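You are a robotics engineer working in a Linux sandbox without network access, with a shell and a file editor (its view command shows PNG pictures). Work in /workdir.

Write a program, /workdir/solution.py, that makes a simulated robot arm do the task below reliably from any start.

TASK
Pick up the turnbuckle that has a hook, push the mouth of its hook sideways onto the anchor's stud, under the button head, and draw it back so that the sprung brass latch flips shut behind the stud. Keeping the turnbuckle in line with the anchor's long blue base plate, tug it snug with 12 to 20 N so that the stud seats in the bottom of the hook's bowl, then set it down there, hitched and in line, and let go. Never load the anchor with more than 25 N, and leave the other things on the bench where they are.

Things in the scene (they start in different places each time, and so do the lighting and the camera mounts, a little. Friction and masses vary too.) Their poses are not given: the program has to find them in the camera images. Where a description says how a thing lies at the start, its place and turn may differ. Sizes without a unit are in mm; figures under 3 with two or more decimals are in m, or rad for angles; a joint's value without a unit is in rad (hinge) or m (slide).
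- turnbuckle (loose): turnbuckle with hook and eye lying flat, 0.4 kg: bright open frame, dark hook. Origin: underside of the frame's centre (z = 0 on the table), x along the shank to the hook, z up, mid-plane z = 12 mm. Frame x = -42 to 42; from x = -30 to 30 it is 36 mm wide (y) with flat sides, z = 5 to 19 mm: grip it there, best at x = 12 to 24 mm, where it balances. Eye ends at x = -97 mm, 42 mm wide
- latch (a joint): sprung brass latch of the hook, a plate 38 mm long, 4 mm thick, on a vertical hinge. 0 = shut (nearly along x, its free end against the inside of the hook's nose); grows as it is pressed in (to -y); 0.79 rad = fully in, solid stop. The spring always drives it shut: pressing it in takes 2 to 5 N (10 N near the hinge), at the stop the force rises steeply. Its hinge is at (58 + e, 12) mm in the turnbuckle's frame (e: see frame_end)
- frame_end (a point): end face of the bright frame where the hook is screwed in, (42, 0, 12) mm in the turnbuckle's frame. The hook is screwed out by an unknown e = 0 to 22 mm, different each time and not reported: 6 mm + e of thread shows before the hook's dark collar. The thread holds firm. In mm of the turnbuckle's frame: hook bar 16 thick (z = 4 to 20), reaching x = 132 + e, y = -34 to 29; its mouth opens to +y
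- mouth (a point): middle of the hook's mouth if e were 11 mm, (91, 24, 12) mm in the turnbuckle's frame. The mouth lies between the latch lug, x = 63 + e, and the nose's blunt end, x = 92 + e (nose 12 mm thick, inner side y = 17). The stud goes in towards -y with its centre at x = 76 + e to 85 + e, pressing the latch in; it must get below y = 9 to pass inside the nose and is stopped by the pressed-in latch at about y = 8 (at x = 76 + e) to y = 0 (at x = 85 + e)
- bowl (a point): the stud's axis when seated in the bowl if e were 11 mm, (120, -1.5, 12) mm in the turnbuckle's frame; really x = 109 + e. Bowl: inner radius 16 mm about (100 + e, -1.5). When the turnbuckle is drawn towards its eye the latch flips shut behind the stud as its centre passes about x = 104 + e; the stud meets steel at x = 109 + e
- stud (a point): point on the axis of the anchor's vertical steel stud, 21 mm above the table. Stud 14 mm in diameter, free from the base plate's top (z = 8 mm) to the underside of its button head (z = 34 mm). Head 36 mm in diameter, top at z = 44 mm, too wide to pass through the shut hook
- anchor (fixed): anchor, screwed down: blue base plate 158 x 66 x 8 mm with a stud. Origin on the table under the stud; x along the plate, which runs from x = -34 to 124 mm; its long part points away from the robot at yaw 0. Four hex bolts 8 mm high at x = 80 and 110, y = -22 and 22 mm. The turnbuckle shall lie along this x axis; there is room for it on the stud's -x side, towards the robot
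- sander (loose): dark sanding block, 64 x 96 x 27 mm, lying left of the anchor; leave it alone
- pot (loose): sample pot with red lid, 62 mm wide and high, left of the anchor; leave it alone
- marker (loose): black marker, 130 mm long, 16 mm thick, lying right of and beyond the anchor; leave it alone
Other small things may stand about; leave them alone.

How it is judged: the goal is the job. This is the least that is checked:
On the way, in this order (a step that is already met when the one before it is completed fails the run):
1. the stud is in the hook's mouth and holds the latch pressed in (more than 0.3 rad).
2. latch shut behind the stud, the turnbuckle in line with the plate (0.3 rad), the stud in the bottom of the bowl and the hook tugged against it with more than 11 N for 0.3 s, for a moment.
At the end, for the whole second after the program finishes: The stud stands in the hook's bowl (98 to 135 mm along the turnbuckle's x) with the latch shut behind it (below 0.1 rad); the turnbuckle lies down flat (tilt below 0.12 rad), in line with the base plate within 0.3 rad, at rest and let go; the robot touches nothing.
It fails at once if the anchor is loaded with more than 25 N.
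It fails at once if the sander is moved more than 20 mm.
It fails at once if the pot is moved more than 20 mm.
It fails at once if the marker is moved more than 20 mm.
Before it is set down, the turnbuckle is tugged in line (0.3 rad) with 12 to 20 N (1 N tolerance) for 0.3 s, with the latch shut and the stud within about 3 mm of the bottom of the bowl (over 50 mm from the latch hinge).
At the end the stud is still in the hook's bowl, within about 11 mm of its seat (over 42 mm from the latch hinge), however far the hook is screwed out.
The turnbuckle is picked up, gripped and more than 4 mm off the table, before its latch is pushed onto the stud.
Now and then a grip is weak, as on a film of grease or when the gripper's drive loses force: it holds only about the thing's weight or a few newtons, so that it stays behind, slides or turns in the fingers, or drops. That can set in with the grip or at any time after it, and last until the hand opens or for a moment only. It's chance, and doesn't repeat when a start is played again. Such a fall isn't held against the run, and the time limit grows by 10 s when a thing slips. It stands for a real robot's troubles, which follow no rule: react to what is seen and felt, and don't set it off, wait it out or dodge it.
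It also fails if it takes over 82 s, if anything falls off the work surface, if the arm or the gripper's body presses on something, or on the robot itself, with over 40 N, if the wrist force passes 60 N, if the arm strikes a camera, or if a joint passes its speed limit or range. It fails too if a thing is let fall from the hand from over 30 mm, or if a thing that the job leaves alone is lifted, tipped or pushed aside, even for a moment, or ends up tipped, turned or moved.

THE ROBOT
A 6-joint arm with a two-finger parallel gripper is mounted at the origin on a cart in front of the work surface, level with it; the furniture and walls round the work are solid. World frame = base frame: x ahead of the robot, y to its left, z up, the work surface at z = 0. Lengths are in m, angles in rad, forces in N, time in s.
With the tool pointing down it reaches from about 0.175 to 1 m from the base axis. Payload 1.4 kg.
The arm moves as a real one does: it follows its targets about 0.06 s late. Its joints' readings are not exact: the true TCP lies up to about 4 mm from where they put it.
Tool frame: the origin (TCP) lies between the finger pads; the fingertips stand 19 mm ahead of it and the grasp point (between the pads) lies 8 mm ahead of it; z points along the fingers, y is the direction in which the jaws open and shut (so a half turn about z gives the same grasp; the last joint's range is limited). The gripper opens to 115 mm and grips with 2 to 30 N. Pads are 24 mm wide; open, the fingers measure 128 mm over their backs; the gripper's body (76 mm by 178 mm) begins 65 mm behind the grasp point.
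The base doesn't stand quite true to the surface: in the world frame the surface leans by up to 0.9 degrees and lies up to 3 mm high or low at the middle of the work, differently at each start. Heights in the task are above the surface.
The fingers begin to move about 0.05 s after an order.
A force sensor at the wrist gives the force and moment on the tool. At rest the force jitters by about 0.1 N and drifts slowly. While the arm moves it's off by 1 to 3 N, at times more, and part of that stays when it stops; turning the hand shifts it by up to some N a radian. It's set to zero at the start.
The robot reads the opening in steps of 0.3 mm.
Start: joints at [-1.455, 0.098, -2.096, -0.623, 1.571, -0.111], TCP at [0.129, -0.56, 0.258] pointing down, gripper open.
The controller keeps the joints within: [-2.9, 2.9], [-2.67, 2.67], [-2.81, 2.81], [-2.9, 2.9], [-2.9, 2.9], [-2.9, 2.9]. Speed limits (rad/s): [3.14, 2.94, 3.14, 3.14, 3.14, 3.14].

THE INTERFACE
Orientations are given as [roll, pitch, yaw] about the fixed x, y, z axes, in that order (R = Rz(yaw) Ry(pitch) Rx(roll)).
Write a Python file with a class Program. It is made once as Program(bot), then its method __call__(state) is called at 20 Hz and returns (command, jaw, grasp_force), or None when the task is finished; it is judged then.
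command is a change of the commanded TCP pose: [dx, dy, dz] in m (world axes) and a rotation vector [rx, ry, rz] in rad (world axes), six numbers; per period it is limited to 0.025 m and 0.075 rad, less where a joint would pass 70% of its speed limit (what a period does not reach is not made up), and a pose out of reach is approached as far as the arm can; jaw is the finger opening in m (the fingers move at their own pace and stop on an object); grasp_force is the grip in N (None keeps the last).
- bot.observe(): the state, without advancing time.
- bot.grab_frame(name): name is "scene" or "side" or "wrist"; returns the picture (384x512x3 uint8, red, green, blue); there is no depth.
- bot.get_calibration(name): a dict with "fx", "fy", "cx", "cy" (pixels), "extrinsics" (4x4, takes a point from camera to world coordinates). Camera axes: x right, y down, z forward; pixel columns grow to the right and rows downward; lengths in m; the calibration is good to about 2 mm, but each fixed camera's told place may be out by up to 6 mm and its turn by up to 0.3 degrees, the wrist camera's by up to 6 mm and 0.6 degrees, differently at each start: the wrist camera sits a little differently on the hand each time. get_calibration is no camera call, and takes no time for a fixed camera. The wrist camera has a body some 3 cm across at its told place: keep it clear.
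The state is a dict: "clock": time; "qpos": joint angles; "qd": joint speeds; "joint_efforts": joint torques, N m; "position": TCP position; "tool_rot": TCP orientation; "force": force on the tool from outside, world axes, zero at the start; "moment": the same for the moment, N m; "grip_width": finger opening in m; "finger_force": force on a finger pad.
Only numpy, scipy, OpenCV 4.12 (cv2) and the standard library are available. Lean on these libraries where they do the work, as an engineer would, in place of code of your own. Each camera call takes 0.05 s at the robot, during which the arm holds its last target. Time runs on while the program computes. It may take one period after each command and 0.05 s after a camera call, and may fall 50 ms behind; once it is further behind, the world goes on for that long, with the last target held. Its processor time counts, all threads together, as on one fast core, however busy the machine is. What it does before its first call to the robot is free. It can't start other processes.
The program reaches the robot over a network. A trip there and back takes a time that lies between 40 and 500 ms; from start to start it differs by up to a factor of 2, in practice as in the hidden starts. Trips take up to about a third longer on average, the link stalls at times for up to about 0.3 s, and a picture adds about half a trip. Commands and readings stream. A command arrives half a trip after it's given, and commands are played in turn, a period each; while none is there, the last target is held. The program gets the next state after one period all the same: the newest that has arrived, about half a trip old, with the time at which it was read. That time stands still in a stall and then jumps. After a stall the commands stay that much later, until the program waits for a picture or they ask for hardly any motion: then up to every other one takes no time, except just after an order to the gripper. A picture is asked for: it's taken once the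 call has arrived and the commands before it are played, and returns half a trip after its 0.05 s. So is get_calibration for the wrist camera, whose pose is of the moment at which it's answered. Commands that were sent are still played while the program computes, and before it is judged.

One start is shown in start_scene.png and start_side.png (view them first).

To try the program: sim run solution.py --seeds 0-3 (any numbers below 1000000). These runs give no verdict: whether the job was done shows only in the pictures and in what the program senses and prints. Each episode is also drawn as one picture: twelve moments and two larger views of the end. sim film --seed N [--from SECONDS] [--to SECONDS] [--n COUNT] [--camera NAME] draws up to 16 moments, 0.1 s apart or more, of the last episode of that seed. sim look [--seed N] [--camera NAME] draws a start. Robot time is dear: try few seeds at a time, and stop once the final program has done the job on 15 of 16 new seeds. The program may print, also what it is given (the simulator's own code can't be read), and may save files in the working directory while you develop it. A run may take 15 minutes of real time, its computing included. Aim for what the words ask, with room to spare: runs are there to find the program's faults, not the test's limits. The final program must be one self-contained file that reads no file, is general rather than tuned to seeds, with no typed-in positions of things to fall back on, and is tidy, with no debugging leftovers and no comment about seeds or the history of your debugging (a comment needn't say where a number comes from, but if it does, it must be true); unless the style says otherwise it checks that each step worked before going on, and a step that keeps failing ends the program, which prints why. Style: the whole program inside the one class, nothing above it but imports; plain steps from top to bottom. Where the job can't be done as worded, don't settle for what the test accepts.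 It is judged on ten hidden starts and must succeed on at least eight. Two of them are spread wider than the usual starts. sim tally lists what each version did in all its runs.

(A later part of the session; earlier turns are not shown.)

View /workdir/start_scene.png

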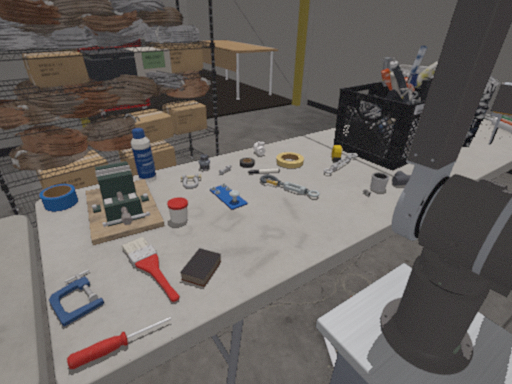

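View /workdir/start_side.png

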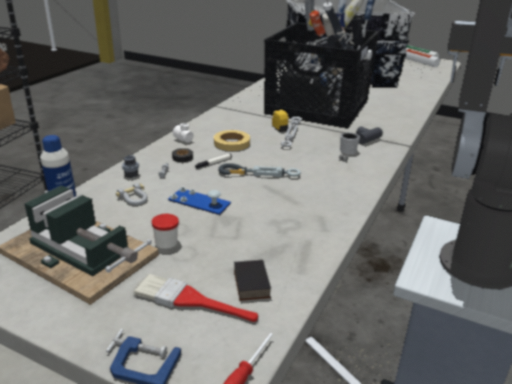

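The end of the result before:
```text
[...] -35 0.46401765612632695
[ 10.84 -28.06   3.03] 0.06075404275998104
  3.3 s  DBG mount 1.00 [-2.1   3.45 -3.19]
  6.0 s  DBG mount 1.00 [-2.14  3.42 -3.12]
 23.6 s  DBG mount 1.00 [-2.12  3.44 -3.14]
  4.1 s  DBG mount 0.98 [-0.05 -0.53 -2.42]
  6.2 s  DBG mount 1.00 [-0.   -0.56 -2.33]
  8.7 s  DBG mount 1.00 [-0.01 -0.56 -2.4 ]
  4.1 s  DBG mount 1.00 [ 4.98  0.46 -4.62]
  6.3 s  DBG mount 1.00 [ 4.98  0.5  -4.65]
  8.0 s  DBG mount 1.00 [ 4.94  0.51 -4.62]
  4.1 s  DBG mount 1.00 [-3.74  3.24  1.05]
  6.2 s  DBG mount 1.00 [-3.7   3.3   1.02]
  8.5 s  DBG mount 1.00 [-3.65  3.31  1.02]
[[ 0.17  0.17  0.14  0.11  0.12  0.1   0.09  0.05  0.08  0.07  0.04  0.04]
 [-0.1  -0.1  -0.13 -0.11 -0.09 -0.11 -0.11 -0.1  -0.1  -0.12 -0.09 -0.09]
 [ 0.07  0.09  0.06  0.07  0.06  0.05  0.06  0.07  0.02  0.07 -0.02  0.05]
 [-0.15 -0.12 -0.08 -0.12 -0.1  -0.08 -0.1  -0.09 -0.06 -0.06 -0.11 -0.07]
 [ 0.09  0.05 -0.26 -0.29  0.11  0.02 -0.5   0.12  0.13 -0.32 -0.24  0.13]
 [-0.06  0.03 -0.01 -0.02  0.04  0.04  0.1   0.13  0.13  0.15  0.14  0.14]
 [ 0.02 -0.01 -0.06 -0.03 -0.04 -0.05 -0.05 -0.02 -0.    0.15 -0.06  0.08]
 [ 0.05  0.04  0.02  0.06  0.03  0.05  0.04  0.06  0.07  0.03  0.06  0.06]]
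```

```bash
cd /workdir; sed -i 's/PAD = (12, 18.5, -27, 2.5)/PAD = (11, 15.5, -31, 3)/' solution.py; cat > t2.py <<'E'
from off import *
import io,contextlib
from scipy.optimize import least_squares
F,L=pickle.load(open('data/r000.pkl','rb'))
p1=pickle.load(open('data/p1.pkl','rb'))[0]
items=[]
for x in [F[1],p1[3],p1[4],p1[6],p1[5]]:
    P=load(x);h=P.find_hook();items.append((P,h,P.screw))
for i in (2,3,4):
    P=load(F[i]);items.append((P,[f for f in F[i]['fits'] if not f[0]][0][1][0],0.0068))
def res(show=False):
    E=[]
    for P,h,e in items:
        P.build_models()
        g,e2,sh=P.fit_hook(h,e,0.003,(0.01,0.01,0.01,0,0.1,0.01));E.append(np.where(P.dbg[3],P.dbg[2],np.nan))
        if show: print(g[:3,3]*1e3,round(P.yaw(g),3),round(e2*1e3,1),round(sh,2))
    return np.array(E)*1e3
E=np.nanmean(res(True),0);print(E[:48],E[48:86],E[86:92],'pin',E[92:102],'collar',E[102:105],E[105:],sep='\n')
B0=np.array(Program.HOOK_BAR,float)
def setx(x):
    B=B0.copy();B[0,1]+=x[0];B[1,1]+=x[1];B[2,1]+=x[2];B[4,:2]+=x[3]*np.array([.7,-.7]);B[6,:2]+=x[4]*.7;B[7,1]+=x[5];B[6,2]+=x[6];B[7,2]+=x[7]
    Program.HOOK_BAR=B;Program.PIN=(23+x[8]*3,3+x[9]);return B
def f(x):
    setx(x-10);return np.r_[np.clip(np.nan_to_num(res()),-1.5,1.5).ravel(),x-10]
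r=least_squares(f,np.full(10,10.),diff_step=0.02,max_nfev=6);print(setx(r.x-10),Program.PIN)
E=np.nanmean(res(True),0);print(E[:48],E[48:86],E[86:92],'pin',E[92:102],'collar',E[102:105],E[105:],sep='\n')
E
python3 t2.py
```

```text
[ 509.45 -124.78    1.24] -0.436 6.7 0.97
[ 510.97 -127.32    1.43] -0.434 7.6 0.97
[ 510.44 -127.87    2.56] -0.435 9.0 0.97
[ 515.87 -126.47    3.26] -0.434 6.2 0.96
[ 509.68 -127.91    1.2 ] -0.435 9.0 0.95
[ 507.99 -127.62    2.78] -0.435 6.8 0.97
[ 507.29 -127.25   62.19] -0.435 6.8 0.97
[511.77  59.27  60.39] 0.211 6.8 0.97
[ 1.1   1.02  0.64  0.4   0.19  0.    0.02 -0.13 -0.33 -0.63 -0.59 -0.37  0.03 -0.15 -0.45 -0.54 -0.29  0.07 -0.1   0.14  0.15 -0.27 -0.05 -0.18 -0.41 -0.13 -0.51 -0.33 -0.08 -0.33  0.23  0.23  0.48
  0.91  0.5   0.1   0.3   0.31 -0.29 -0.41 -0.2   0.15 -0.06 -0.39 -0.25 -0.07  0.08  0.15]
[-0.63 -0.29 -0.13  0.08  0.04 -0.06 -0.22  0.16  0.23  0.39  0.21 -0.14 -0.15 -0.26 -0.32 -0.09 -0.12  0.08 -0.1  -0.16  0.06 -0.05 -0.09  0.06 -0.08 -0.22 -0.1  -0.24 -0.25 -0.08  0.2  -0.02  0.16
  0.33  0.46  0.46  0.32  0.24]
[ 0.18  0.12  0.14  0.02 -0.16 -0.17]
pin
[-0.52 -0.49 -0.5  -0.57 -0.69 -0.84 -0.92 -0.87 -0.75 -0.64]
collar
[-0.05 -0.07 -0.09]
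[-0.4   0.03 -0.19 -0.37  0.13 -0.33 -0.02  0.17 -0.21  0.3  -0.12  0.05  0.08 -0.13  0.19 -0.2  -0.08 -0.03 -0.46  0.01 -0.33  0.    0.13 -0.15  0.1   0.14  0.16  0.2   0.16  0.15  0.3   0.36  0.37
  0.32  0.3   0.38  0.38  0.43  0.47  0.63  0.4   0.4   0.35  0.32  0.14  0.14  0.29 -0.13  0.27  0.09  0.    0.25  0.27  0.31  0.3   0.37  0.5   0.44  0.48  0.33  0.24  0.31  0.25  0.34  0.53  0.43
  0.47  0.38  0.45  0.42  0.49  0.48  0.54  0.48  0.43  0.47]
[[ 60.    -4.56   8.  ]
 [ 71.4  -14.89   8.  ]
 [ 83.2  -22.12   8.  ]
 [100.   -25.5    8.  ]
 [116.95 -18.45   8.  ]
 [124.    -1.5    8.  ]
 [117.58  14.58   7.42]
 [108.    21.     6.59]
 [ 98.    23.     6.  ]] (np.float64(20.646827167898962), np.float64(2.3838394273448653))
[ 509.51 -124.84    2.42] -0.435 5.8 1.0
[ 510.96 -127.11    2.67] -0.434 6.5 1.0
[ 510.52 -127.7     3.48] -0.433 9.0 1.0
[ 515.8  -126.09    4.04] -0.434 5.7 1.0
[ 510.19 -127.7     2.69] -0.434 9.0 1.0
[ 508.   -127.87    4.32] -0.433 6.8 1.0
[ 507.28 -127.5    63.53] -0.433 6.8 1.0
[511.88  59.08  61.81] 0.214 6.8 1.0
[ 0.24  0.24  0.   -0.1  -0.23 -0.28 -0.09 -0.21 -0.31 -0.52 -0.43 -0.21  0.22 -0.01 -0.4  -0.56 -0.36 -0.08 -0.26 -0.01  0.07 -0.29 -0.05 -0.17 -0.4  -0.12 -0.52 -0.36 -0.11 -0.42  0.11  0.07  0.24
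  0.61  0.09 -0.25 -0.03  0.02 -0.53 -0.4  -0.11  0.32  0.07 -0.17 -0.05  0.06  0.09 -0.08]
[-0.61 -0.37 -0.32 -0.18 -0.24 -0.32 -0.5  -0.07  0.06  0.3   0.15 -0.15 -0.1  -0.21 -0.28 -0.07 -0.18  0.01 -0.18 -0.24  0.02 -0.08 -0.1   0.07 -0.1  -0.19 -0.09 -0.22 -0.19 -0.02  0.24 -0.02  0.01
  0.21  0.23  0.16 -0.02 -0.21]
[-0.13 -0.14 -0.07 -0.1  -0.23 -0.12]
pin
[-0.11 -0.15 -0.11 -0.03  0.06  0.08  0.11  0.04  0.02 -0.06]
collar
[-0.11 -0.12 -0.13]
[-0.48 -0.04 -0.27 -0.47  0.06 -0.41 -0.06  0.13 -0.25  0.26 -0.19  0.01  0.02 -0.17  0.14 -0.27 -0.14 -0.13 -0.53 -0.09 -0.42 -0.11  0.02 -0.28  0.05  0.11  0.11  0.13  0.11  0.1   0.28  0.29  0.33
  0.2   0.21  0.26  0.26  0.29  0.54  0.7   0.47  0.46  0.39  0.34  0.17  0.14  0.29 -0.14  0.26  0.09  0.01  0.25  0.26  0.31  0.32  0.43  0.53  0.5   0.54  0.42  0.31  0.41  0.2   0.29  0.39  0.35
  0.36  0.29  0.34  0.32  0.38  0.42  0.45  0.41  0.35  0.35]
```

```bash
cd /workdir; python3 - <<'E'
s=open('solution.py').read()
s=s.replace('''((60, -3.5, 8), (71.4, -14.8, 8), (83.2, -22.5, 8), (100, -25.5, 8), (117, -18.5, 8),
                (124, -1.5, 8), (117.5, 14.5, 7.3), (108, 21.5, 6.5), (98, 23, 6))''','''((60, -4.6, 8), (71.4, -14.9, 8), (83.2, -22.1, 8), (100, -25.5, 8), (117, -18.5, 8),
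                (124, -1.5, 8), (117.6, 14.6, 7.4), (108, 21, 6.6), (98, 23, 6))''')
s=s.replace("PIN = (23, 3)","PIN = (21, 2.4)")
open('solution.py','w').write(s)
E
cat > touch.py <<'E'
Base2=Program
class Program(Base2):
    def move(s, goal, speed, check=None):
        yield from super().move(goal, speed, check)
        if speed==0.015:
            yield from s.settle(); yield from s.note_free_force()
            while s.state['force'][2]-s.free_force[2]<1.5: yield s.command(s.pose((0,0,-0.0001))@s.target)
            s.say('TOUCH table by touch %.1f, by vision %.1f'%(1e3*(s.state['position'][2]-0.019),1e3*s.bench))
            yield from super().move(goal,0.03)
E
cat solution.py tail.py touch.py > dev.py; sim run dev.py --seeds 8; python3 show.py 1
```

View /workdir/m.png

```text
seed 8: ran (57.49 s, 1.18 s of it while the program computed)
  peaks (forces smoothed over 0.04 s; joint_speed as a share of its limit): {'wrist_N': 17.36, 'joint_speed': 0.3}
  printed:
      6.3 s  DBG mount 1.00 [-0.0145 -0.5228  0.6238]
      6.3 s  DBG hook [ 524.6886 -241.7006    0.7745] -0.128 e 22.0 score 0.73 anchor [594.3665 174.6546  -3.2898] 0.177
      8.1 s  DBG low 1.00 [ 525.0596 -241.2889    3.409 ] -0.128
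     13.1 s  TOUCH table by touch 2.3, by vision 3.4
     14.4 s  DBG gripped 35.7 1.00 [-2.6726 -0.1369 23.7212] yaw 0.003 z 3.0
     15.8 s  DBG grip share 0.90 shift [ -1.4678  -0.3682 -11.6383]
     15.8 s  step failed: the turnbuckle has slipped in the fingers
     22.7 s  DBG mount 1.00 [-0.0136  0.0064  0.017 ]
     22.7 s  DBG hook [ 525.1162 -242.8564    1.0761] -0.134 e 22.0 score 0.74 anchor [594.3665 174.6546  -3.2898] 0.177
     24.5 s  DBG low 1.00 [ 525.3601 -242.2983    3.1355] -0.134
     29.3 s  TOUCH table by touch 2.3, by vision 3.1
     30.6 s  DBG gripped 35.7 1.00 [-2.576  -0.1806 23.5611] yaw 0.001 z 3.0
     32.0 s  DBG grip share 1.00 shift [ 0.0059 -0.0327 -0.4007]
     32.0 s  DBG    stud [ 12.7168 422.1739 -44.2141]
     35.1 s  DBG grip share 1.00 shift [ 0.0664 -0.0713 -0.464 ]
     35.1 s  DBG    stud [ 80.0677  64.4003 -38.4493]
     35.1 s  DBG anchor share 0.87 [592.3516 176.6378  -2.4068] 0.175 stud [ 78.4311  66.7066 -37.5688]
     36.8 s  DBG grip share 1.00 shift [-0.0065 -0.0619 -0.4213]
     36.8 s  DBG    stud [80.0736 64.109   9.5223]
     38.2 s  DBG grip share 1.00 shift [ 0.017  -0.0526 -0.4542]
     38.2 s  DBG    stud [80.0198 37.9454 11.5025]
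     38.2 s  DBG anchor share 0.93 [592.2047 176.3941  -1.2063] 0.172 stud [79.8313 37.7314 12.7029]
     41.2 s  DBG grip share 1.00 shift [ 0.0613 -0.218  -0.5411]
     41.2 s  DBG    stud [85.0798  7.051  11.5573]
     43.9 s  DBG grip share 0.98 shift [ 0.0799 -0.1407 -0.0512]
     43.9 s  DBG    stud [105.5032  -1.6136  10.9576]
     43.9 s  DBG latch -0.006
     51.0 s  DBG grip share 1.00 shift [ 0.0141 -0.1093 -1.2791]
     51.0 s  DBG    stud [108.8104  -1.3461   8.6095]
     51.0 s  DBG latch 0.002
     55.9 s  DBG mount 1.00 [-0.0953 -0.01    0.0594]
     55.9 s  DBG anchor share 1.00 [593.0394 174.9351  -1.4878] 0.172 stud [108.6692  -2.0585  17.0418]
     55.9 s  DBG hook [485.6141 158.4108   2.4704] 0.172 e 19.3 score 0.68 anchor [593.0394 174.9351  -1.4878] 0.172
     55.9 s  DBG final [108.6692  -2.0585] askew -0.001 latch -0.008
     55.9 s  done: hitched, tugged and set down
    data/r001.pkl
seed 8 drawn, picture: /workdir/pics/film_7_8.png
1 run
```

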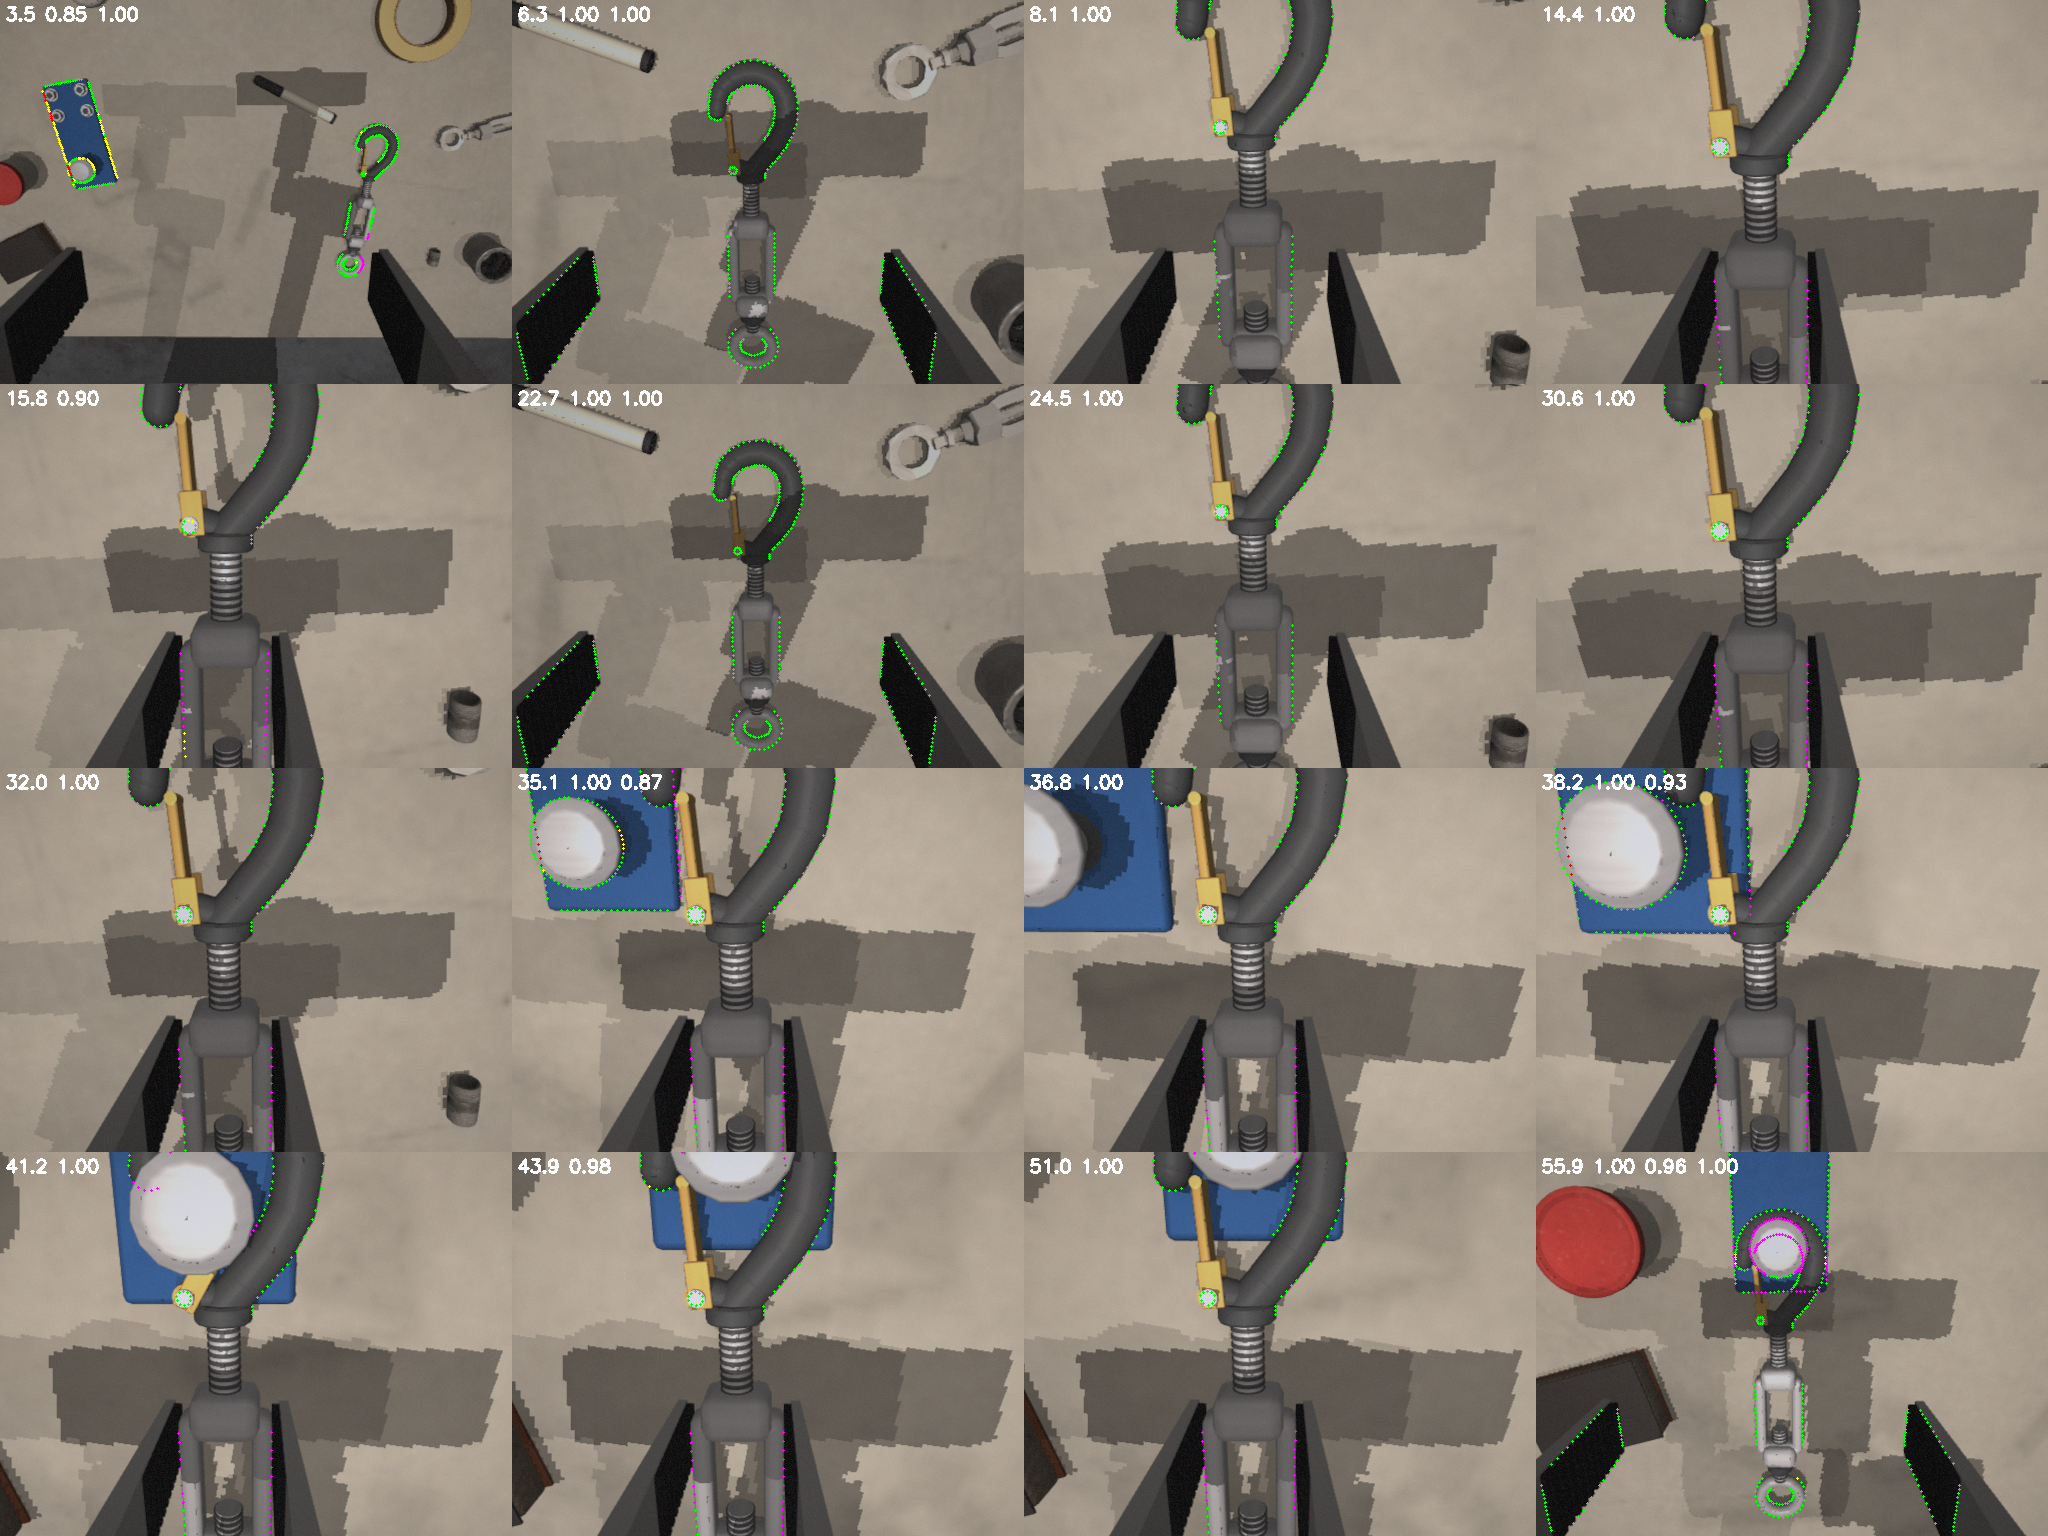

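```bash
cd /workdir; python3 trace.py 1 13.9 20.5 3; echo; python3 trace.py 1 41.2 54 2
```

```text
13.99 [-135.90 -400.56   27.12] [ 0.18 -0.26  0.94] F [ 0.98  0.18 -0.08] My -0.019 w 38.2 ff 0.0 pick_up/wait_for
14.15 [-135.90 -400.56   27.12] [ 0.20 -0.19  0.88] F [0.23 0.68 3.25] My 0.082 w 35.7 ff 30.0 pick_up/look/look/settle/wait/wait_for
14.48 [-135.90 -400.56   27.71] [ 0.23 -0.28  0.30] F [0.20 1.09 5.42] My 0.140 w 35.7 ff 30.0 bring_to_stud/move/move
14.64 [-135.90 -400.56   34.19] [ 0.23 -0.24 -6.19] F [0.15 1.09 5.48] My 0.139 w 35.7 ff 30.0 bring_to_stud/move/move
14.75 [-135.90 -400.56   48.38] [ -0.20   0.08 -20.35] F [ 1.80 -0.46 -1.60] My -0.132 w 35.7 ff 30.0 bring_to_stud/move/move
14.95 [-135.90 -400.56   65.85] [ -1.19   0.90 -27.20] F [ 0.87  0.14 -3.47] My -0.021 w 35.7 ff 30.0 bring_to_stud/move/move
15.09 [-135.90 -400.56   80.04] [ -0.78   0.53 -26.26] F [ 1.18  0.42 -4.31] My 0.066 w 35.7 ff 30.0 bring_to_stud/move/move
15.24 [-135.90 -400.56   86.52] [  0.30  -0.38 -12.79] F [ 0.90  0.14 -3.73] My 0.036 w 35.7 ff 30.0 bring_to_stud/move/move
15.39 [-135.90 -400.56   87.12] [ 0.62 -0.67 -1.00] F [ 0.83  0.21 -3.62] My 0.028 w 35.7 ff 30.0 bring_to_stud/check_grip/look/look/settle/wait/wait_for
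15.54 [-135.90 -400.56   87.12] [ 0.20 -0.33  1.30] F [ 0.99  0.10 -3.92] My 0.041 w 35.7 ff 30.0 bring_to_stud/check_grip/look/look/settle/wait/wait_for
15.93 [-135.90 -400.56   86.54] [-0.29  0.13  0.51] F [ 0.95  0.02 -3.82] My 0.044 w 35.7 ff 30.0 set_down/move/move
16.07 [-135.90 -400.56   83.39] [-0.31  0.14  3.54] F [ 0.90 -0.02 -3.69] My 0.033 w 35.7 ff 30.0 set_down/move/move
16.23 [-135.90 -400.56   77.08] [-0.13 -0.00  8.33] F [ 0.88 -0.16 -3.42] My 0.035 w 35.7 ff 30.0 set_down/move/move
16.38 [-135.90 -400.56   68.61] [-0.12 -0.01 11.19] F [ 1.03  0.01 -3.56] My 0.044 w 35.7 ff 30.0 set_down/move/move
16.53 [-135.90 -400.56   59.81] [-0.37  0.20 12.00] F [ 0.71  0.09 -3.72] My 0.036 w 35.7 ff 30.0 set_down/move/move
16.68 [-135.90 -400.56   52.62] [-0.36  0.18 10.54] F [ 0.65 -0.12 -3.68] My 0.042 w 35.7 ff 30.0 set_down/move/move
16.83 [-135.90 -400.56   48.39] [-0.31  0.16  6.17] F [ 0.87 -0.23 -3.93] My 0.045 w 35.7 ff 30.0 set_down/move/move
16.98 [-135.90 -400.56   47.14] [-0.21  0.10  2.42] F [ 0.90  0.02 -3.88] My 0.041 w 35.7 ff 30.0 set_down/move/move
17.12 [-135.90 -400.56   47.12] [-0.10 -0.03  0.44] F [ 1.02  0.27 -3.82] My 0.042 w 35.7 ff 30.0 set_down/settle/wait/wait_for
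17.27 [-135.90 -400.56   47.12] [ 0.04 -0.10  0.48] F [ 0.92  0.10 -3.49] My 0.015 w 36.1 ff 9.0 set_down/note_free_force/wait/wait_for
17.43 [-135.90 -400.56   46.72] [ 0.05 -0.13  0.92] F [ 1.00  0.04 -3.63] My 0.041 w 36.1 ff 9.0 set_down
17.57 [-135.90 -400.56   45.52] [ 0.03 -0.10  2.09] F [ 0.85  0.06 -3.82] My 0.036 w 36.1 ff 9.0 set_down
17.60 [-135.90 -400.56   44.32] [ 0.04 -0.14  3.30] F [ 0.70  0.13 -3.87] My 0.052 w 36.1 ff 9.0 set_down
17.88 [-135.90 -400.56   43.12] [ 0.01 -0.10  3.18] F [ 0.74  0.12 -3.84] My 0.045 w 36.1 ff 9.0 set_down
18.03 [-135.90 -400.56   41.92] [ 0.03 -0.15  3.11] F [ 0.92  0.08 -3.77] My 0.045 w 36.1 ff 9.0 set_down
18.18 [-135.90 -400.56   40.72] [-0.05 -0.05  2.93] F [ 0.93  0.12 -3.55] My 0.053 w 36.1 ff 9.0 set_down
18.32 [-135.90 -400.56   39.52] [-0.03 -0.07  2.96] F [ 1.05 -0.01 -3.88] My 0.039 w 36.1 ff 9.0 set_down
18.48 [-135.90 -400.56   38.32] [ 0.06 -0.17  3.11] F [ 0.81 -0.03 -3.10] My -0.017 w 36.1 ff 9.0 set_down
18.63 [-135.90 -400.56   37.12] [ 0.26 -0.28  3.28] F [ 0.76  0.12 -2.31] My -0.057 w 36.1 ff 9.0 set_down
18.77 [-135.90 -400.56   35.92] [ 0.15 -0.22  3.22] F [ 0.67 -0.10 -2.30] My -0.058 w 36.1 ff 9.0 set_down
18.93 [-135.90 -400.56   34.72] [ 0.00 -0.11  2.98] F [ 0.49  0.09 -2.29] My -0.060 w 36.1 ff 9.0 set_down
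19.08 [-135.90 -400.56   33.52] [ 0.00 -0.09  2.95] F [ 0.56  0.13 -2.27] My -0.056 w 36.1 ff 9.0 set_down
19.23 [-135.90 -400.56   32.32] [ 0.01 -0.08  3.02] F [ 0.61  0.09 -2.30] My -0.049 w 36.1 ff 9.0 set_down
19.38 [-135.90 -400.56   31.12] [ 0.00 -0.08  3.00] F [ 0.84  0.04 -2.23] My -0.057 w 36.1 ff 9.0 set_down
19.52 [-135.90 -400.56   29.92] [-0.02 -0.07  2.99] F [ 0.77  0.14 -2.24] My -0.060 w 36.1 ff 9.0 set_down
19.68 [-135.90 -400.56   28.72] [-0.00 -0.07  3.01] F [ 0.55  0.37 -2.10] My -0.065 w 36.1 ff 9.0 set_down
19.82 [-135.90 -400.56   27.92] [ 0.01 -0.09  2.63] F [ 0.44  0.18 -2.38] My -0.056 w 36.1 ff 9.0 set_down/settle/wait/wait_for
19.98 [-135.90 -400.56   27.92] [ 0.67 -0.69  2.25] F [-0.56  1.10  4.74] My 0.191 w 36.1 ff 9.0 set_down/settle/wait/wait_for
20.12 [-135.90 -400.56   27.92] [ 0.91 -1.00  1.72] F [-1.05  0.77  5.48] My 0.244 w 36.1 ff 9.0 set_down/wait_for
20.27 [-135.90 -400.56   27.92] [ 0.84 -0.97  1.56] F [-0.97  0.83  5.77] My 0.264 w 36.1 ff 9.0 set_down/wait_for
20.43 [-135.90 -400.56   27.92] [ 0.57 -0.71  1.03] F [0.62 0.07 0.09] My -0.001 w 52.0 ff 0.0 set_down/wait_for

41.27 [-82.65  -7.10  33.19] [ 0.09 -0.06  0.44] F [-0.56 -3.49 -3.96] My 0.343 w 35.7 ff 30.0 draw_back/move/move
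41.37 [-83.24  -6.76  33.20] [ 0.67 -0.41  0.42] F [-0.57 -3.43 -3.95] My 0.367 w 35.7 ff 30.0 draw_back/move/move
41.48 [-84.33  -6.15  33.21] [ 1.70 -1.02  0.41] F [-0.04 -3.56 -4.05] My 0.291 w 35.7 ff 30.0 draw_back/move/move
41.57 [-85.90  -5.26  33.22] [ 2.91 -1.82  0.45] F [-0.06 -3.52 -3.82] My 0.262 w 35.7 ff 30.0 draw_back/move/move
41.67 [-87.83  -4.16  33.24] [ 3.78 -2.36  0.48] F [ 0.09 -3.14 -3.61] My 0.246 w 35.7 ff 30.0 draw_back/move/move
41.77 [-89.97  -2.96  33.25] [ 4.26 -2.53  0.49] F [-0.07 -2.85 -3.77] My 0.233 w 35.7 ff 30.0 draw_back/move/move
41.87 [-92.10  -1.75  33.27] [ 4.57 -2.65  0.50] F [ 0.17 -3.06 -3.74] My 0.225 w 35.7 ff 30.0 draw_back/move/move
41.98 [-94.03  -0.65  33.29] [ 4.14 -2.36  0.50] F [ 0.72 -2.99 -3.72] My 0.136 w 35.7 ff 30.0 draw_back/move/move
42.07 [-95.60   0.23  33.30] [ 3.72 -2.08  0.50] F [-0.13 -2.53 -3.84] My 0.252 w 35.7 ff 30.0 draw_back/move/move
42.16 [-96.69   0.85  33.31] [ 2.67 -1.59  0.32] F [-0.76 -1.80 -3.78] My 0.368 w 35.7 ff 30.0 draw_back/move/move
42.27 [-97.28   1.19  33.31] [ 1.08 -0.79  0.13] F [-1.56 -1.57 -3.78] My 0.529 w 35.7 ff 30.0 draw_back/move/move
42.38 [-97.47   1.29  33.32] [-0.00 -0.23  0.02] F [-2.93 -1.00 -3.69] My 0.741 w 35.7 ff 30.0 draw_back/move/move
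42.47 [-97.48   1.29  33.32] [-0.17  0.27  0.28] F [ 1.46 -0.04 -3.35] My 0.046 w 35.7 ff 30.0 draw_back/move/move
42.57 [-97.60   1.29  33.32] [0.46 0.32 0.86] F [ 1.17 -0.18 -3.79] My 0.062 w 35.7 ff 30.0 draw_back/move/move
42.67 [-97.98   1.29  33.32] [0.85 0.26 0.87] F [ 1.16 -0.11 -3.89] My 0.048 w 35.7 ff 30.0 draw_back/move/move
42.77 [-98.63   1.29  33.32] [1.42 0.20 0.81] F [ 1.16 -0.11 -3.78] My 0.054 w 35.7 ff 30.0 draw_back/move/move
42.88 [-99.50   1.29  33.32] [2.29 0.19 0.86] F [ 1.26 -0.11 -3.79] My 0.026 w 35.7 ff 30.0 draw_back/move/move
42.98 [-100.47    1.29   33.32] [2.50 0.15 0.72] F [ 1.41 -0.07 -3.93] My 0.030 w 35.7 ff 30.0 draw_back/move/move
43.07 [-101.41    1.29   33.32] [2.15 0.12 0.46] F [ 1.26 -0.00 -4.06] My 0.046 w 35.7 ff 30.0 draw_back/move/move
43.17 [-102.18    1.29   33.33] [1.65 0.06 0.40] F [ 1.04 -0.04 -3.59] My 0.052 w 35.7 ff 30.0 draw_back/move/move
43.27 [-102.70    1.29   33.33] [1.32 0.07 0.46] F [ 1.23 -0.00 -3.74] My 0.041 w 35.7 ff 30.0 draw_back/move/move
43.37 [-102.93    1.29   33.33] [0.76 0.03 0.46] F [ 1.10 -0.13 -4.01] My 0.047 w 35.7 ff 30.0 draw_back/move/move
43.47 [-102.98    1.29   33.33] [0.22 0.04 0.46] F [ 1.14 -0.08 -3.79] My 0.046 w 35.7 ff 30.0 draw_back/move/move
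43.57 [-102.98    1.29   33.33] [-0.04  0.03  0.45] F [ 1.11 -0.07 -3.91] My 0.050 w 35.7 ff 30.0 draw_back/check_grip/look/look/settle/wait/wait_for
43.67 [-102.98    1.29   33.33] [-0.03  0.02  0.50] F [ 1.11 -0.08 -3.84] My 0.046 w 35.7 ff 30.0 draw_back/check_grip/look/look/settle/wait/wait_for
43.98 [-103.18    1.29   33.33] [0.19 0.03 0.48] F [ 1.10 -0.04 -3.76] My 0.037 w 35.7 ff 30.0 tug
44.08 [-103.38    1.29   33.33] [0.38 0.02 0.47] F [ 1.22  0.05 -3.75] My 0.037 w 35.7 ff 30.0 tug
44.17 [-103.58    1.29   33.33] [ 0.49 -0.04  0.47] F [ 1.13  0.10 -3.69] My 0.045 w 35.7 ff 30.0 tug
44.27 [-103.78    1.29   33.33] [ 0.39 -0.10  0.40] F [ 1.16  0.06 -3.77] My 0.050 w 35.7 ff 30.0 tug
44.38 [-103.98    1.29   33.33] [ 0.36 -0.11  0.43] F [ 1.23  0.11 -3.94] My 0.053 w 35.7 ff 30.0 tug
44.48 [-104.18    1.29   33.33] [ 0.38 -0.12  0.46] F [ 1.18  0.09 -3.89] My 0.049 w 35.7 ff 30.0 tug
44.58 [-104.38    1.29   33.33] [ 0.40 -0.11  0.50] F [ 1.35 -0.00 -3.92] My 0.046 w 35.7 ff 30.0 tug
44.67 [-104.58    1.29   33.33] [ 0.39 -0.14  0.45] F [ 1.16 -0.00 -3.71] My 0.044 w 35.7 ff 30.0 tug
44.78 [-104.78    1.29   33.33] [ 0.37 -0.14  0.47] F [ 1.33 -0.00 -3.68] My 0.044 w 35.7 ff 30.0 tug
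44.88 [-104.98    1.29   33.33] [ 0.37 -0.14  0.46] F [ 1.23  0.14 -3.79] My 0.047 w 35.7 ff 30.0 tug
44.98 [-105.18    1.29   33.33] [ 0.40 -0.15  0.46] F [ 1.15 -0.14 -3.78] My 0.051 w 35.7 ff 30.0 tug
45.08 [-105.38    1.29   33.33] [ 0.37 -0.16  0.45] F [ 1.08 -0.03 -3.64] My 0.043 w 35.7 ff 30.0 tug
45.17 [-105.58    1.29   33.33] [ 0.43 -0.15  0.46] F [ 1.15 -0.03 -3.73] My 0.052 w 35.7 ff 30.0 tug
45.28 [-105.78    1.29   33.33] [ 0.37 -0.16  0.46] F [ 1.10 -0.14 -3.70] My 0.052 w 35.7 ff 30.0 tug
45.38 [-105.98    1.29   33.33] [ 0.42 -0.16  0.48] F [ 1.02 -0.07 -3.79] My 0.045 w 35.7 ff 30.0 tug
45.48 [-106.18    1.29   33.33] [ 0.39 -0.15  0.47] F [ 1.04 -0.01 -3.83] My 0.050 w 35.7 ff 30.0 tug
45.58 [-106.38    1.29   33.33] [ 0.45 -0.18  0.51] F [ 1.60 -0.03 -3.94] My -0.022 w 35.7 ff 30.0 tug
45.67 [-106.58    1.29   33.33] [ 0.60 -0.18  0.58] F [ 1.95  0.02 -4.05] My -0.099 w 35.7 ff 30.0 tug
45.77 [-106.78    1.29   33.33] [ 0.76 -0.16  0.68] F [ 2.72 -0.00 -4.08] My -0.210 w 35.7 ff 30.0 tug
45.88 [-106.98    1.29   33.33] [ 0.92 -0.18  0.80] F [ 3.60 -0.13 -4.17] My -0.383 w 35.7 ff 30.0 tug
45.98 [-107.18    1.29   33.33] [ 1.06 -0.17  0.86] F [ 4.65 -0.13 -4.35] My -0.541 w 35.7 ff 30.0 tug
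46.08 [-107.38    1.29   33.33] [ 1.22 -0.19  0.97] F [ 5.93 -0.08 -4.68] My -0.755 w 35.7 ff 30.0 tug
46.17 [-107.58    1.29   33.33] [ 1.40 -0.20  1.09] F [ 7.14 -0.13 -4.97] My -0.910 w 35.7 ff 30.0 tug
46.28 [-107.78    1.29   33.33] [ 1.58 -0.18  1.20] F [ 7.45 -0.15 -4.93] My -0.982 w 35.7 ff 30.0 tug
46.38 [-107.98    1.29   33.33] [ 1.74 -0.18  1.30] F [ 8.13 -0.07 -5.04] My -1.083 w 35.7 ff 30.0 tug
46.48 [-108.18    1.29   33.33] [ 1.95 -0.18  1.44] F [ 8.79 -0.10 -5.46] My -1.175 w 35.7 ff 30.0 tug
46.57 [-108.18    1.29   33.33] [ 1.92 -0.19  1.49] F [ 9.07 -0.03 -5.30] My -1.242 w 35.7 ff 30.0 tug/wait/wait_for
46.67 [-108.18    1.29   33.33] [ 1.89 -0.19  1.64] F [ 9.59  0.02 -5.18] My -1.337 w 35.7 ff 30.0 tug/wait/wait_for
46.77 [-108.18    1.29   33.33] [ 1.91 -0.19  1.69] F [ 9.50 -0.11 -5.23] My -1.313 w 35.7 ff 30.0 tug/wait/wait_for
46.88 [-108.18    1.29   33.33] [ 1.90 -0.18  1.69] F [ 9.50 -0.06 -5.29] My -1.315 w 35.7 ff 30.0 tug/wait/wait_for
46.98 [-108.18    1.29   33.33] [ 1.91 -0.16  1.71] F [ 9.45 -0.11 -5.25] My -1.305 w 35.7 ff 30.0 tug/wait/wait_for
47.08 [-108.18    1.29   33.33] [ 1.91 -0.19  1.68] F [ 9.50 -0.10 -5.29] My -1.311 w 35.7 ff 30.0 tug/wait/wait_for
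47.17 [-108.18    1.29   33.33] [ 1.89 -0.20  1.69] F [ 9.59 -0.13 -5.29] My -1.307 w 35.7 ff 30.0 tug/wait/wait_for
47.27 [-108.18    1.29   33.33] [ 1.90 -0.20  1.67] F [ 9.58 -0.00 -5.34] My -1.306 w 35.7 ff 30.0 tug/wait/wait_for
47.38 [-108.18    1.29   33.33] [ 1.90 -0.18  1.69] F [ 9.51 -0.07 -5.32] My -1.306 w 35.7 ff 30.0 tug/wait/wait_for
47.48 [-108.18    1.29   33.33] [ 1.90 -0.20  1.68] F [ 9.52 -0.15 -5.27] My -1.302 w 35.7 ff 30.0 tug/wait/wait_for
47.58 [-108.28    1.29   33.33] [ 2.01 -0.17  1.70] F [ 9.48 -0.15 -5.41] My -1.300 w 35.7 ff 30.0 tug
47.67 [-108.38    1.29   33.33] [ 2.12 -0.20  1.70] F [ 9.47 -0.11 -5.28] My -1.307 w 35.7 ff 30.0 tug
47.77 [-108.48    1.29   33.33] [ 2.23 -0.18  1.70] F [ 9.85 -0.13 -5.40] My -1.363 w 35.7 ff 30.0 tug
47.88 [-108.58    1.29   33.33] [ 2.30 -0.18  1.74] F [10.17 -0.08 -5.43] My -1.419 w 35.7 ff 30.0 tug
47.98 [-108.68    1.29   33.33] [ 2.38 -0.19  1.79] F [10.48 -0.06 -5.51] My -1.449 w 35.7 ff 30.0 tug
48.08 [-108.78    1.29   33.33] [ 2.47 -0.18  1.87] F [10.80 -0.04 -5.78] My -1.503 w 35.7 ff 30.0 tug
48.17 [-108.88    1.29   33.33] [ 2.58 -0.20  1.93] F [10.99 -0.05 -5.66] My -1.533 w 35.7 ff 30.0 tug
48.27 [-108.98    1.29   33.33] [ 2.67 -0.20  2.01] F [10.89 -0.21 -5.34] My -1.561 w 35.7 ff 30.0 tug
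48.38 [-109.08    1.29   33.33] [ 2.75 -0.21  2.05] F [11.32 -0.19 -5.51] My -1.604 w 35.7 ff 30.0 tug
48.48 [-109.18    1.29   33.33] [ 2.85 -0.22  2.12] F [11.63 -0.16 -5.68] My -1.657 w 35.7 ff 30.0 tug
48.57 [-109.28    1.29   33.33] [ 2.93 -0.19  2.18] F [11.83 -0.13 -5.87] My -1.698 w 35.7 ff 30.0 tug
48.67 [-109.37    1.29   33.33] [ 2.98 -0.21  2.18] F [12.19 -0.24 -5.90] My -1.743 w 35.7 ff 30.0 tug
48.77 [-109.46    1.29   33.33] [ 3.13 -0.20  2.27] F [12.47 -0.29 -5.96] My -1.786 w 35.7 ff 30.0 tug
48.88 [-109.54    1.29   33.33] [ 3.17 -0.21  2.29] F [12.76 -0.18 -6.15] My -1.832 w 35.7 ff 30.0 tug
48.98 [-109.62    1.29   33.33] [ 3.24 -0.19  2.33] F [13.10 -0.23 -6.34] My -1.875 w 35.7 ff 30.0 tug
49.08 [-109.69    1.29   33.33] [ 3.32 -0.19  2.39] F [13.24 -0.31 -6.21] My -1.901 w 35.7 ff 30.0 tug
49.17 [-109.77    1.29   33.33] [ 3.38 -0.20  2.46] F [12.96 -0.32 -5.79] My -1.902 w 35.7 ff 30.0 tug
49.28 [-109.85    1.29   33.33] [ 3.47 -0.21  2.53] F [13.17 -0.34 -5.80] My -1.944 w 35.7 ff 30.0 tug
49.38 [-109.92    1.29   33.33] [ 3.51 -0.21  2.56] F [13.38 -0.35 -5.85] My -1.977 w 35.7 ff 30.0 tug
49.48 [-109.98    1.29   33.33] [ 3.60 -0.20  2.61] F [13.74 -0.29 -6.04] My -2.016 w 35.7 ff 30.0 tug
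49.58 [-110.04    1.29   33.33] [ 3.64 -0.22  2.63] F [13.93 -0.32 -6.12] My -2.049 w 35.7 ff 30.0 tug
49.67 [-110.10    1.29   33.33] [ 3.67 -0.20  2.67] F [14.20 -0.31 -6.21] My -2.071 w 35.7 ff 30.0 tug
49.77 [-110.15    1.29   33.33] [ 3.72 -0.20  2.70] F [14.43 -0.25 -6.28] My -2.111 w 35.7 ff 30.0 tug
49.88 [-110.19    1.29   33.33] [ 3.79 -0.20  2.75] F [14.52 -0.23 -6.32] My -2.129 w 35.7 ff 30.0 tug
49.98 [-110.24    1.29   33.33] [ 3.87 -0.19  2.79] F [14.61 -0.18 -6.46] My -2.150 w 35.7 ff 30.0 tug
50.08 [-110.28    1.29   33.33] [ 3.87 -0.20  2.77] F [14.93 -0.23 -6.60] My -2.185 w 35.7 ff 30.0 tug
50.18 [-110.32    1.29   33.33] [ 3.91 -0.22  2.81] F [14.88 -0.33 -6.37] My -2.175 w 35.7 ff 30.0 tug
50.27 [-110.36    1.29   33.33] [ 3.91 -0.20  2.84] F [15.01 -0.39 -6.42] My -2.210 w 35.7 ff 30.0 tug
50.38 [-110.39    1.29   33.33] [ 3.95 -0.22  2.86] F [15.06 -0.25 -6.39] My -2.235 w 35.7 ff 30.0 tug
50.48 [-110.43    1.29   33.33] [ 3.98 -0.22  2.87] F [15.14 -0.35 -6.59] My -2.244 w 35.7 ff 30.0 tug
50.58 [-110.43    1.29   33.33] [ 3.98 -0.23  2.89] F [15.36 -0.30 -6.49] My -2.260 w 35.7 ff 30.0 tug/check_grip/look/look/settle/wait/wait_for
50.67 [-110.43    1.29   33.33] [ 3.99 -0.23  2.92] F [15.49 -0.31 -6.62] My -2.280 w 35.7 ff 30.0 tug/check_grip/look/look/settle/wait/wait_for
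51.00 [-110.03    1.29   33.33] [ 3.59 -0.21  2.94] F [15.55 -0.37 -6.71] My -2.274 w 35.7 ff 30.0 tug
51.11 [-109.63    1.29   33.33] [ 3.21 -0.22  2.95] F [15.49 -0.32 -6.64] My -2.283 w 35.7 ff 30.0 tug
51.20 [-109.23    1.29   33.33] [ 2.79 -0.21  2.93] F [15.52 -0.30 -6.67] My -2.278 w 35.7 ff 30.0 tug
51.30 [-108.83    1.29   33.33] [ 2.42 -0.23  2.91] F [14.12 -0.35 -6.57] My -2.033 w 35.7 ff 30.0 tug
51.40 [-108.43    1.29   33.33] [ 2.04 -0.22  2.84] F [12.91 -0.20 -6.20] My -1.839 w 35.7 ff 30.0 tug
51.51 [-108.03    1.29   33.33] [ 1.68 -0.22  2.75] F [11.40 -0.37 -5.95] My -1.605 w 35.7 ff 30.0 tug
51.61 [-107.63    1.29   33.33] [ 1.28 -0.24  2.66] F [10.05 -0.30 -5.75] My -1.384 w 35.7 ff 30.0 tug
51.70 [-107.23    1.29   33.33] [ 0.95 -0.19  2.60] F [ 8.88 -0.15 -5.39] My -1.196 w 35.7 ff 30.0 tug
51.80 [-106.83    1.29   33.33] [ 0.58 -0.21  2.40] F [ 7.58 -0.38 -4.93] My -1.012 w 35.7 ff 30.0 tug
51.90 [-106.43    1.29   33.33] [ 0.21 -0.18  2.19] F [ 6.41 -0.22 -4.21] My -0.839 w 35.7 ff 30.0 tug
52.00 [-106.43    1.29   33.33] [ 0.24 -0.19  1.96] F [ 5.36 -0.23 -3.76] My -0.739 w 35.7 ff 30.0 set_down/settle/wait/wait_for
52.11 [-106.43    1.29   33.33] [ 0.32 -0.19  1.49] F [ 4.72 -0.48 -3.33] My -0.658 w 36.1 ff 9.0 set_down/settle/wait/wait_for
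52.21 [-106.43    1.29   33.33] [ 0.34 -0.17  1.10] F [ 5.11 -0.13 -3.11] My -0.757 w 36.1 ff 9.0 set_down/note_free_force/wait/wait_for
52.31 [-106.43    1.29   32.93] [ 0.32 -0.18  1.32] F [ 5.46 -0.07 -2.99] My -0.834 w 36.1 ff 9.0 set_down
52.41 [-106.43    1.29   32.13] [ 0.32 -0.18  2.03] F [ 5.79 -0.04 -3.16] My -0.876 w 36.1 ff 9.0 set_down
52.51 [-106.43    1.29   31.33] [ 0.33 -0.20  2.54] F [ 6.56 -0.00 -2.73] My -1.038 w 36.1 ff 9.0 set_down
52.60 [-106.43    1.29   30.53] [ 0.30 -0.19  2.50] F [ 6.33 -0.06 -2.87] My -1.013 w 36.1 ff 9.0 set_down
52.70 [-106.43    1.29   29.73] [ 0.31 -0.16  2.35] F [ 6.50 -0.10 -2.69] My -1.039 w 36.1 ff 9.0 set_down
52.80 [-106.43    1.29   28.93] [ 0.30 -0.17  2.30] F [ 6.63  0.04 -2.52] My -1.038 w 36.1 ff 9.0 set_down
52.91 [-106.43    1.29   28.13] [ 0.30 -0.17  2.27] F [ 5.70  0.59 -1.54] My -0.882 w 36.1 ff 9.0 set_down
53.00 [-106.43    1.29   27.33] [ 0.21 -0.17  2.34] F [ 5.80  0.58 -1.23] My -0.907 w 36.1 ff 9.0 set_down
53.09 [-106.43    1.29   26.93] [ 0.20 -0.16  2.03] F [3.89 0.25 3.38] My -0.559 w 36.1 ff 9.0 set_down/settle/wait/wait_for
53.20 [-106.43    1.29   26.93] [ 0.61 -0.19  1.92] F [-2.58 -0.22 14.44] My 0.718 w 36.1 ff 9.0 set_down/settle/wait/wait_for
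53.31 [-106.43    1.29   26.93] [ 0.88 -0.16  1.83] F [-3.08 -0.07 16.95] My 0.833 w 36.1 ff 9.0 set_down/wait_for
53.40 [-106.43    1.29   26.93] [ 0.86 -0.16  1.83] F [-3.10 -0.11 16.70] My 0.839 w 36.1 ff 9.0 set_down/wait_for
53.51 [-106.43    1.29   26.93] [ 0.01 -0.16  0.98] F [1.04 0.31 0.16] My 0.011 w 39.6 ff 0.0 set_down/wait_for
53.61 [-106.43    1.29   26.93] [-0.62 -0.17  0.07] F [ 0.95  0.04 -0.12] My -0.010 w 53.1 ff 0.0 set_down/wait_for
53.70 [-106.43    1.29   27.89] [-0.66 -0.19 -1.07] F [ 1.37 -0.07  0.13] My -0.018 w 60.7 ff 0.0 set_down/move/move
53.80 [-106.43    1.29   33.02] [-0.68 -0.18 -6.21] F [ 1.16 -0.16 -0.04] My -0.009 w 61.8 ff 0.0 set_down/move/move
53.90 [-106.43    1.29   42.80] [ -0.84  -0.19 -15.97] F [ 1.16 -0.31 -0.24] My -0.012 w 62.1 ff 0.0 set_down/move/move
54.00 [-106.43    1.29   55.04] [ -1.24  -0.20 -25.22] F [ 1.21 -0.28 -0.70] My -0.024 w 62.1 ff 0.0 set_down/move/move
```

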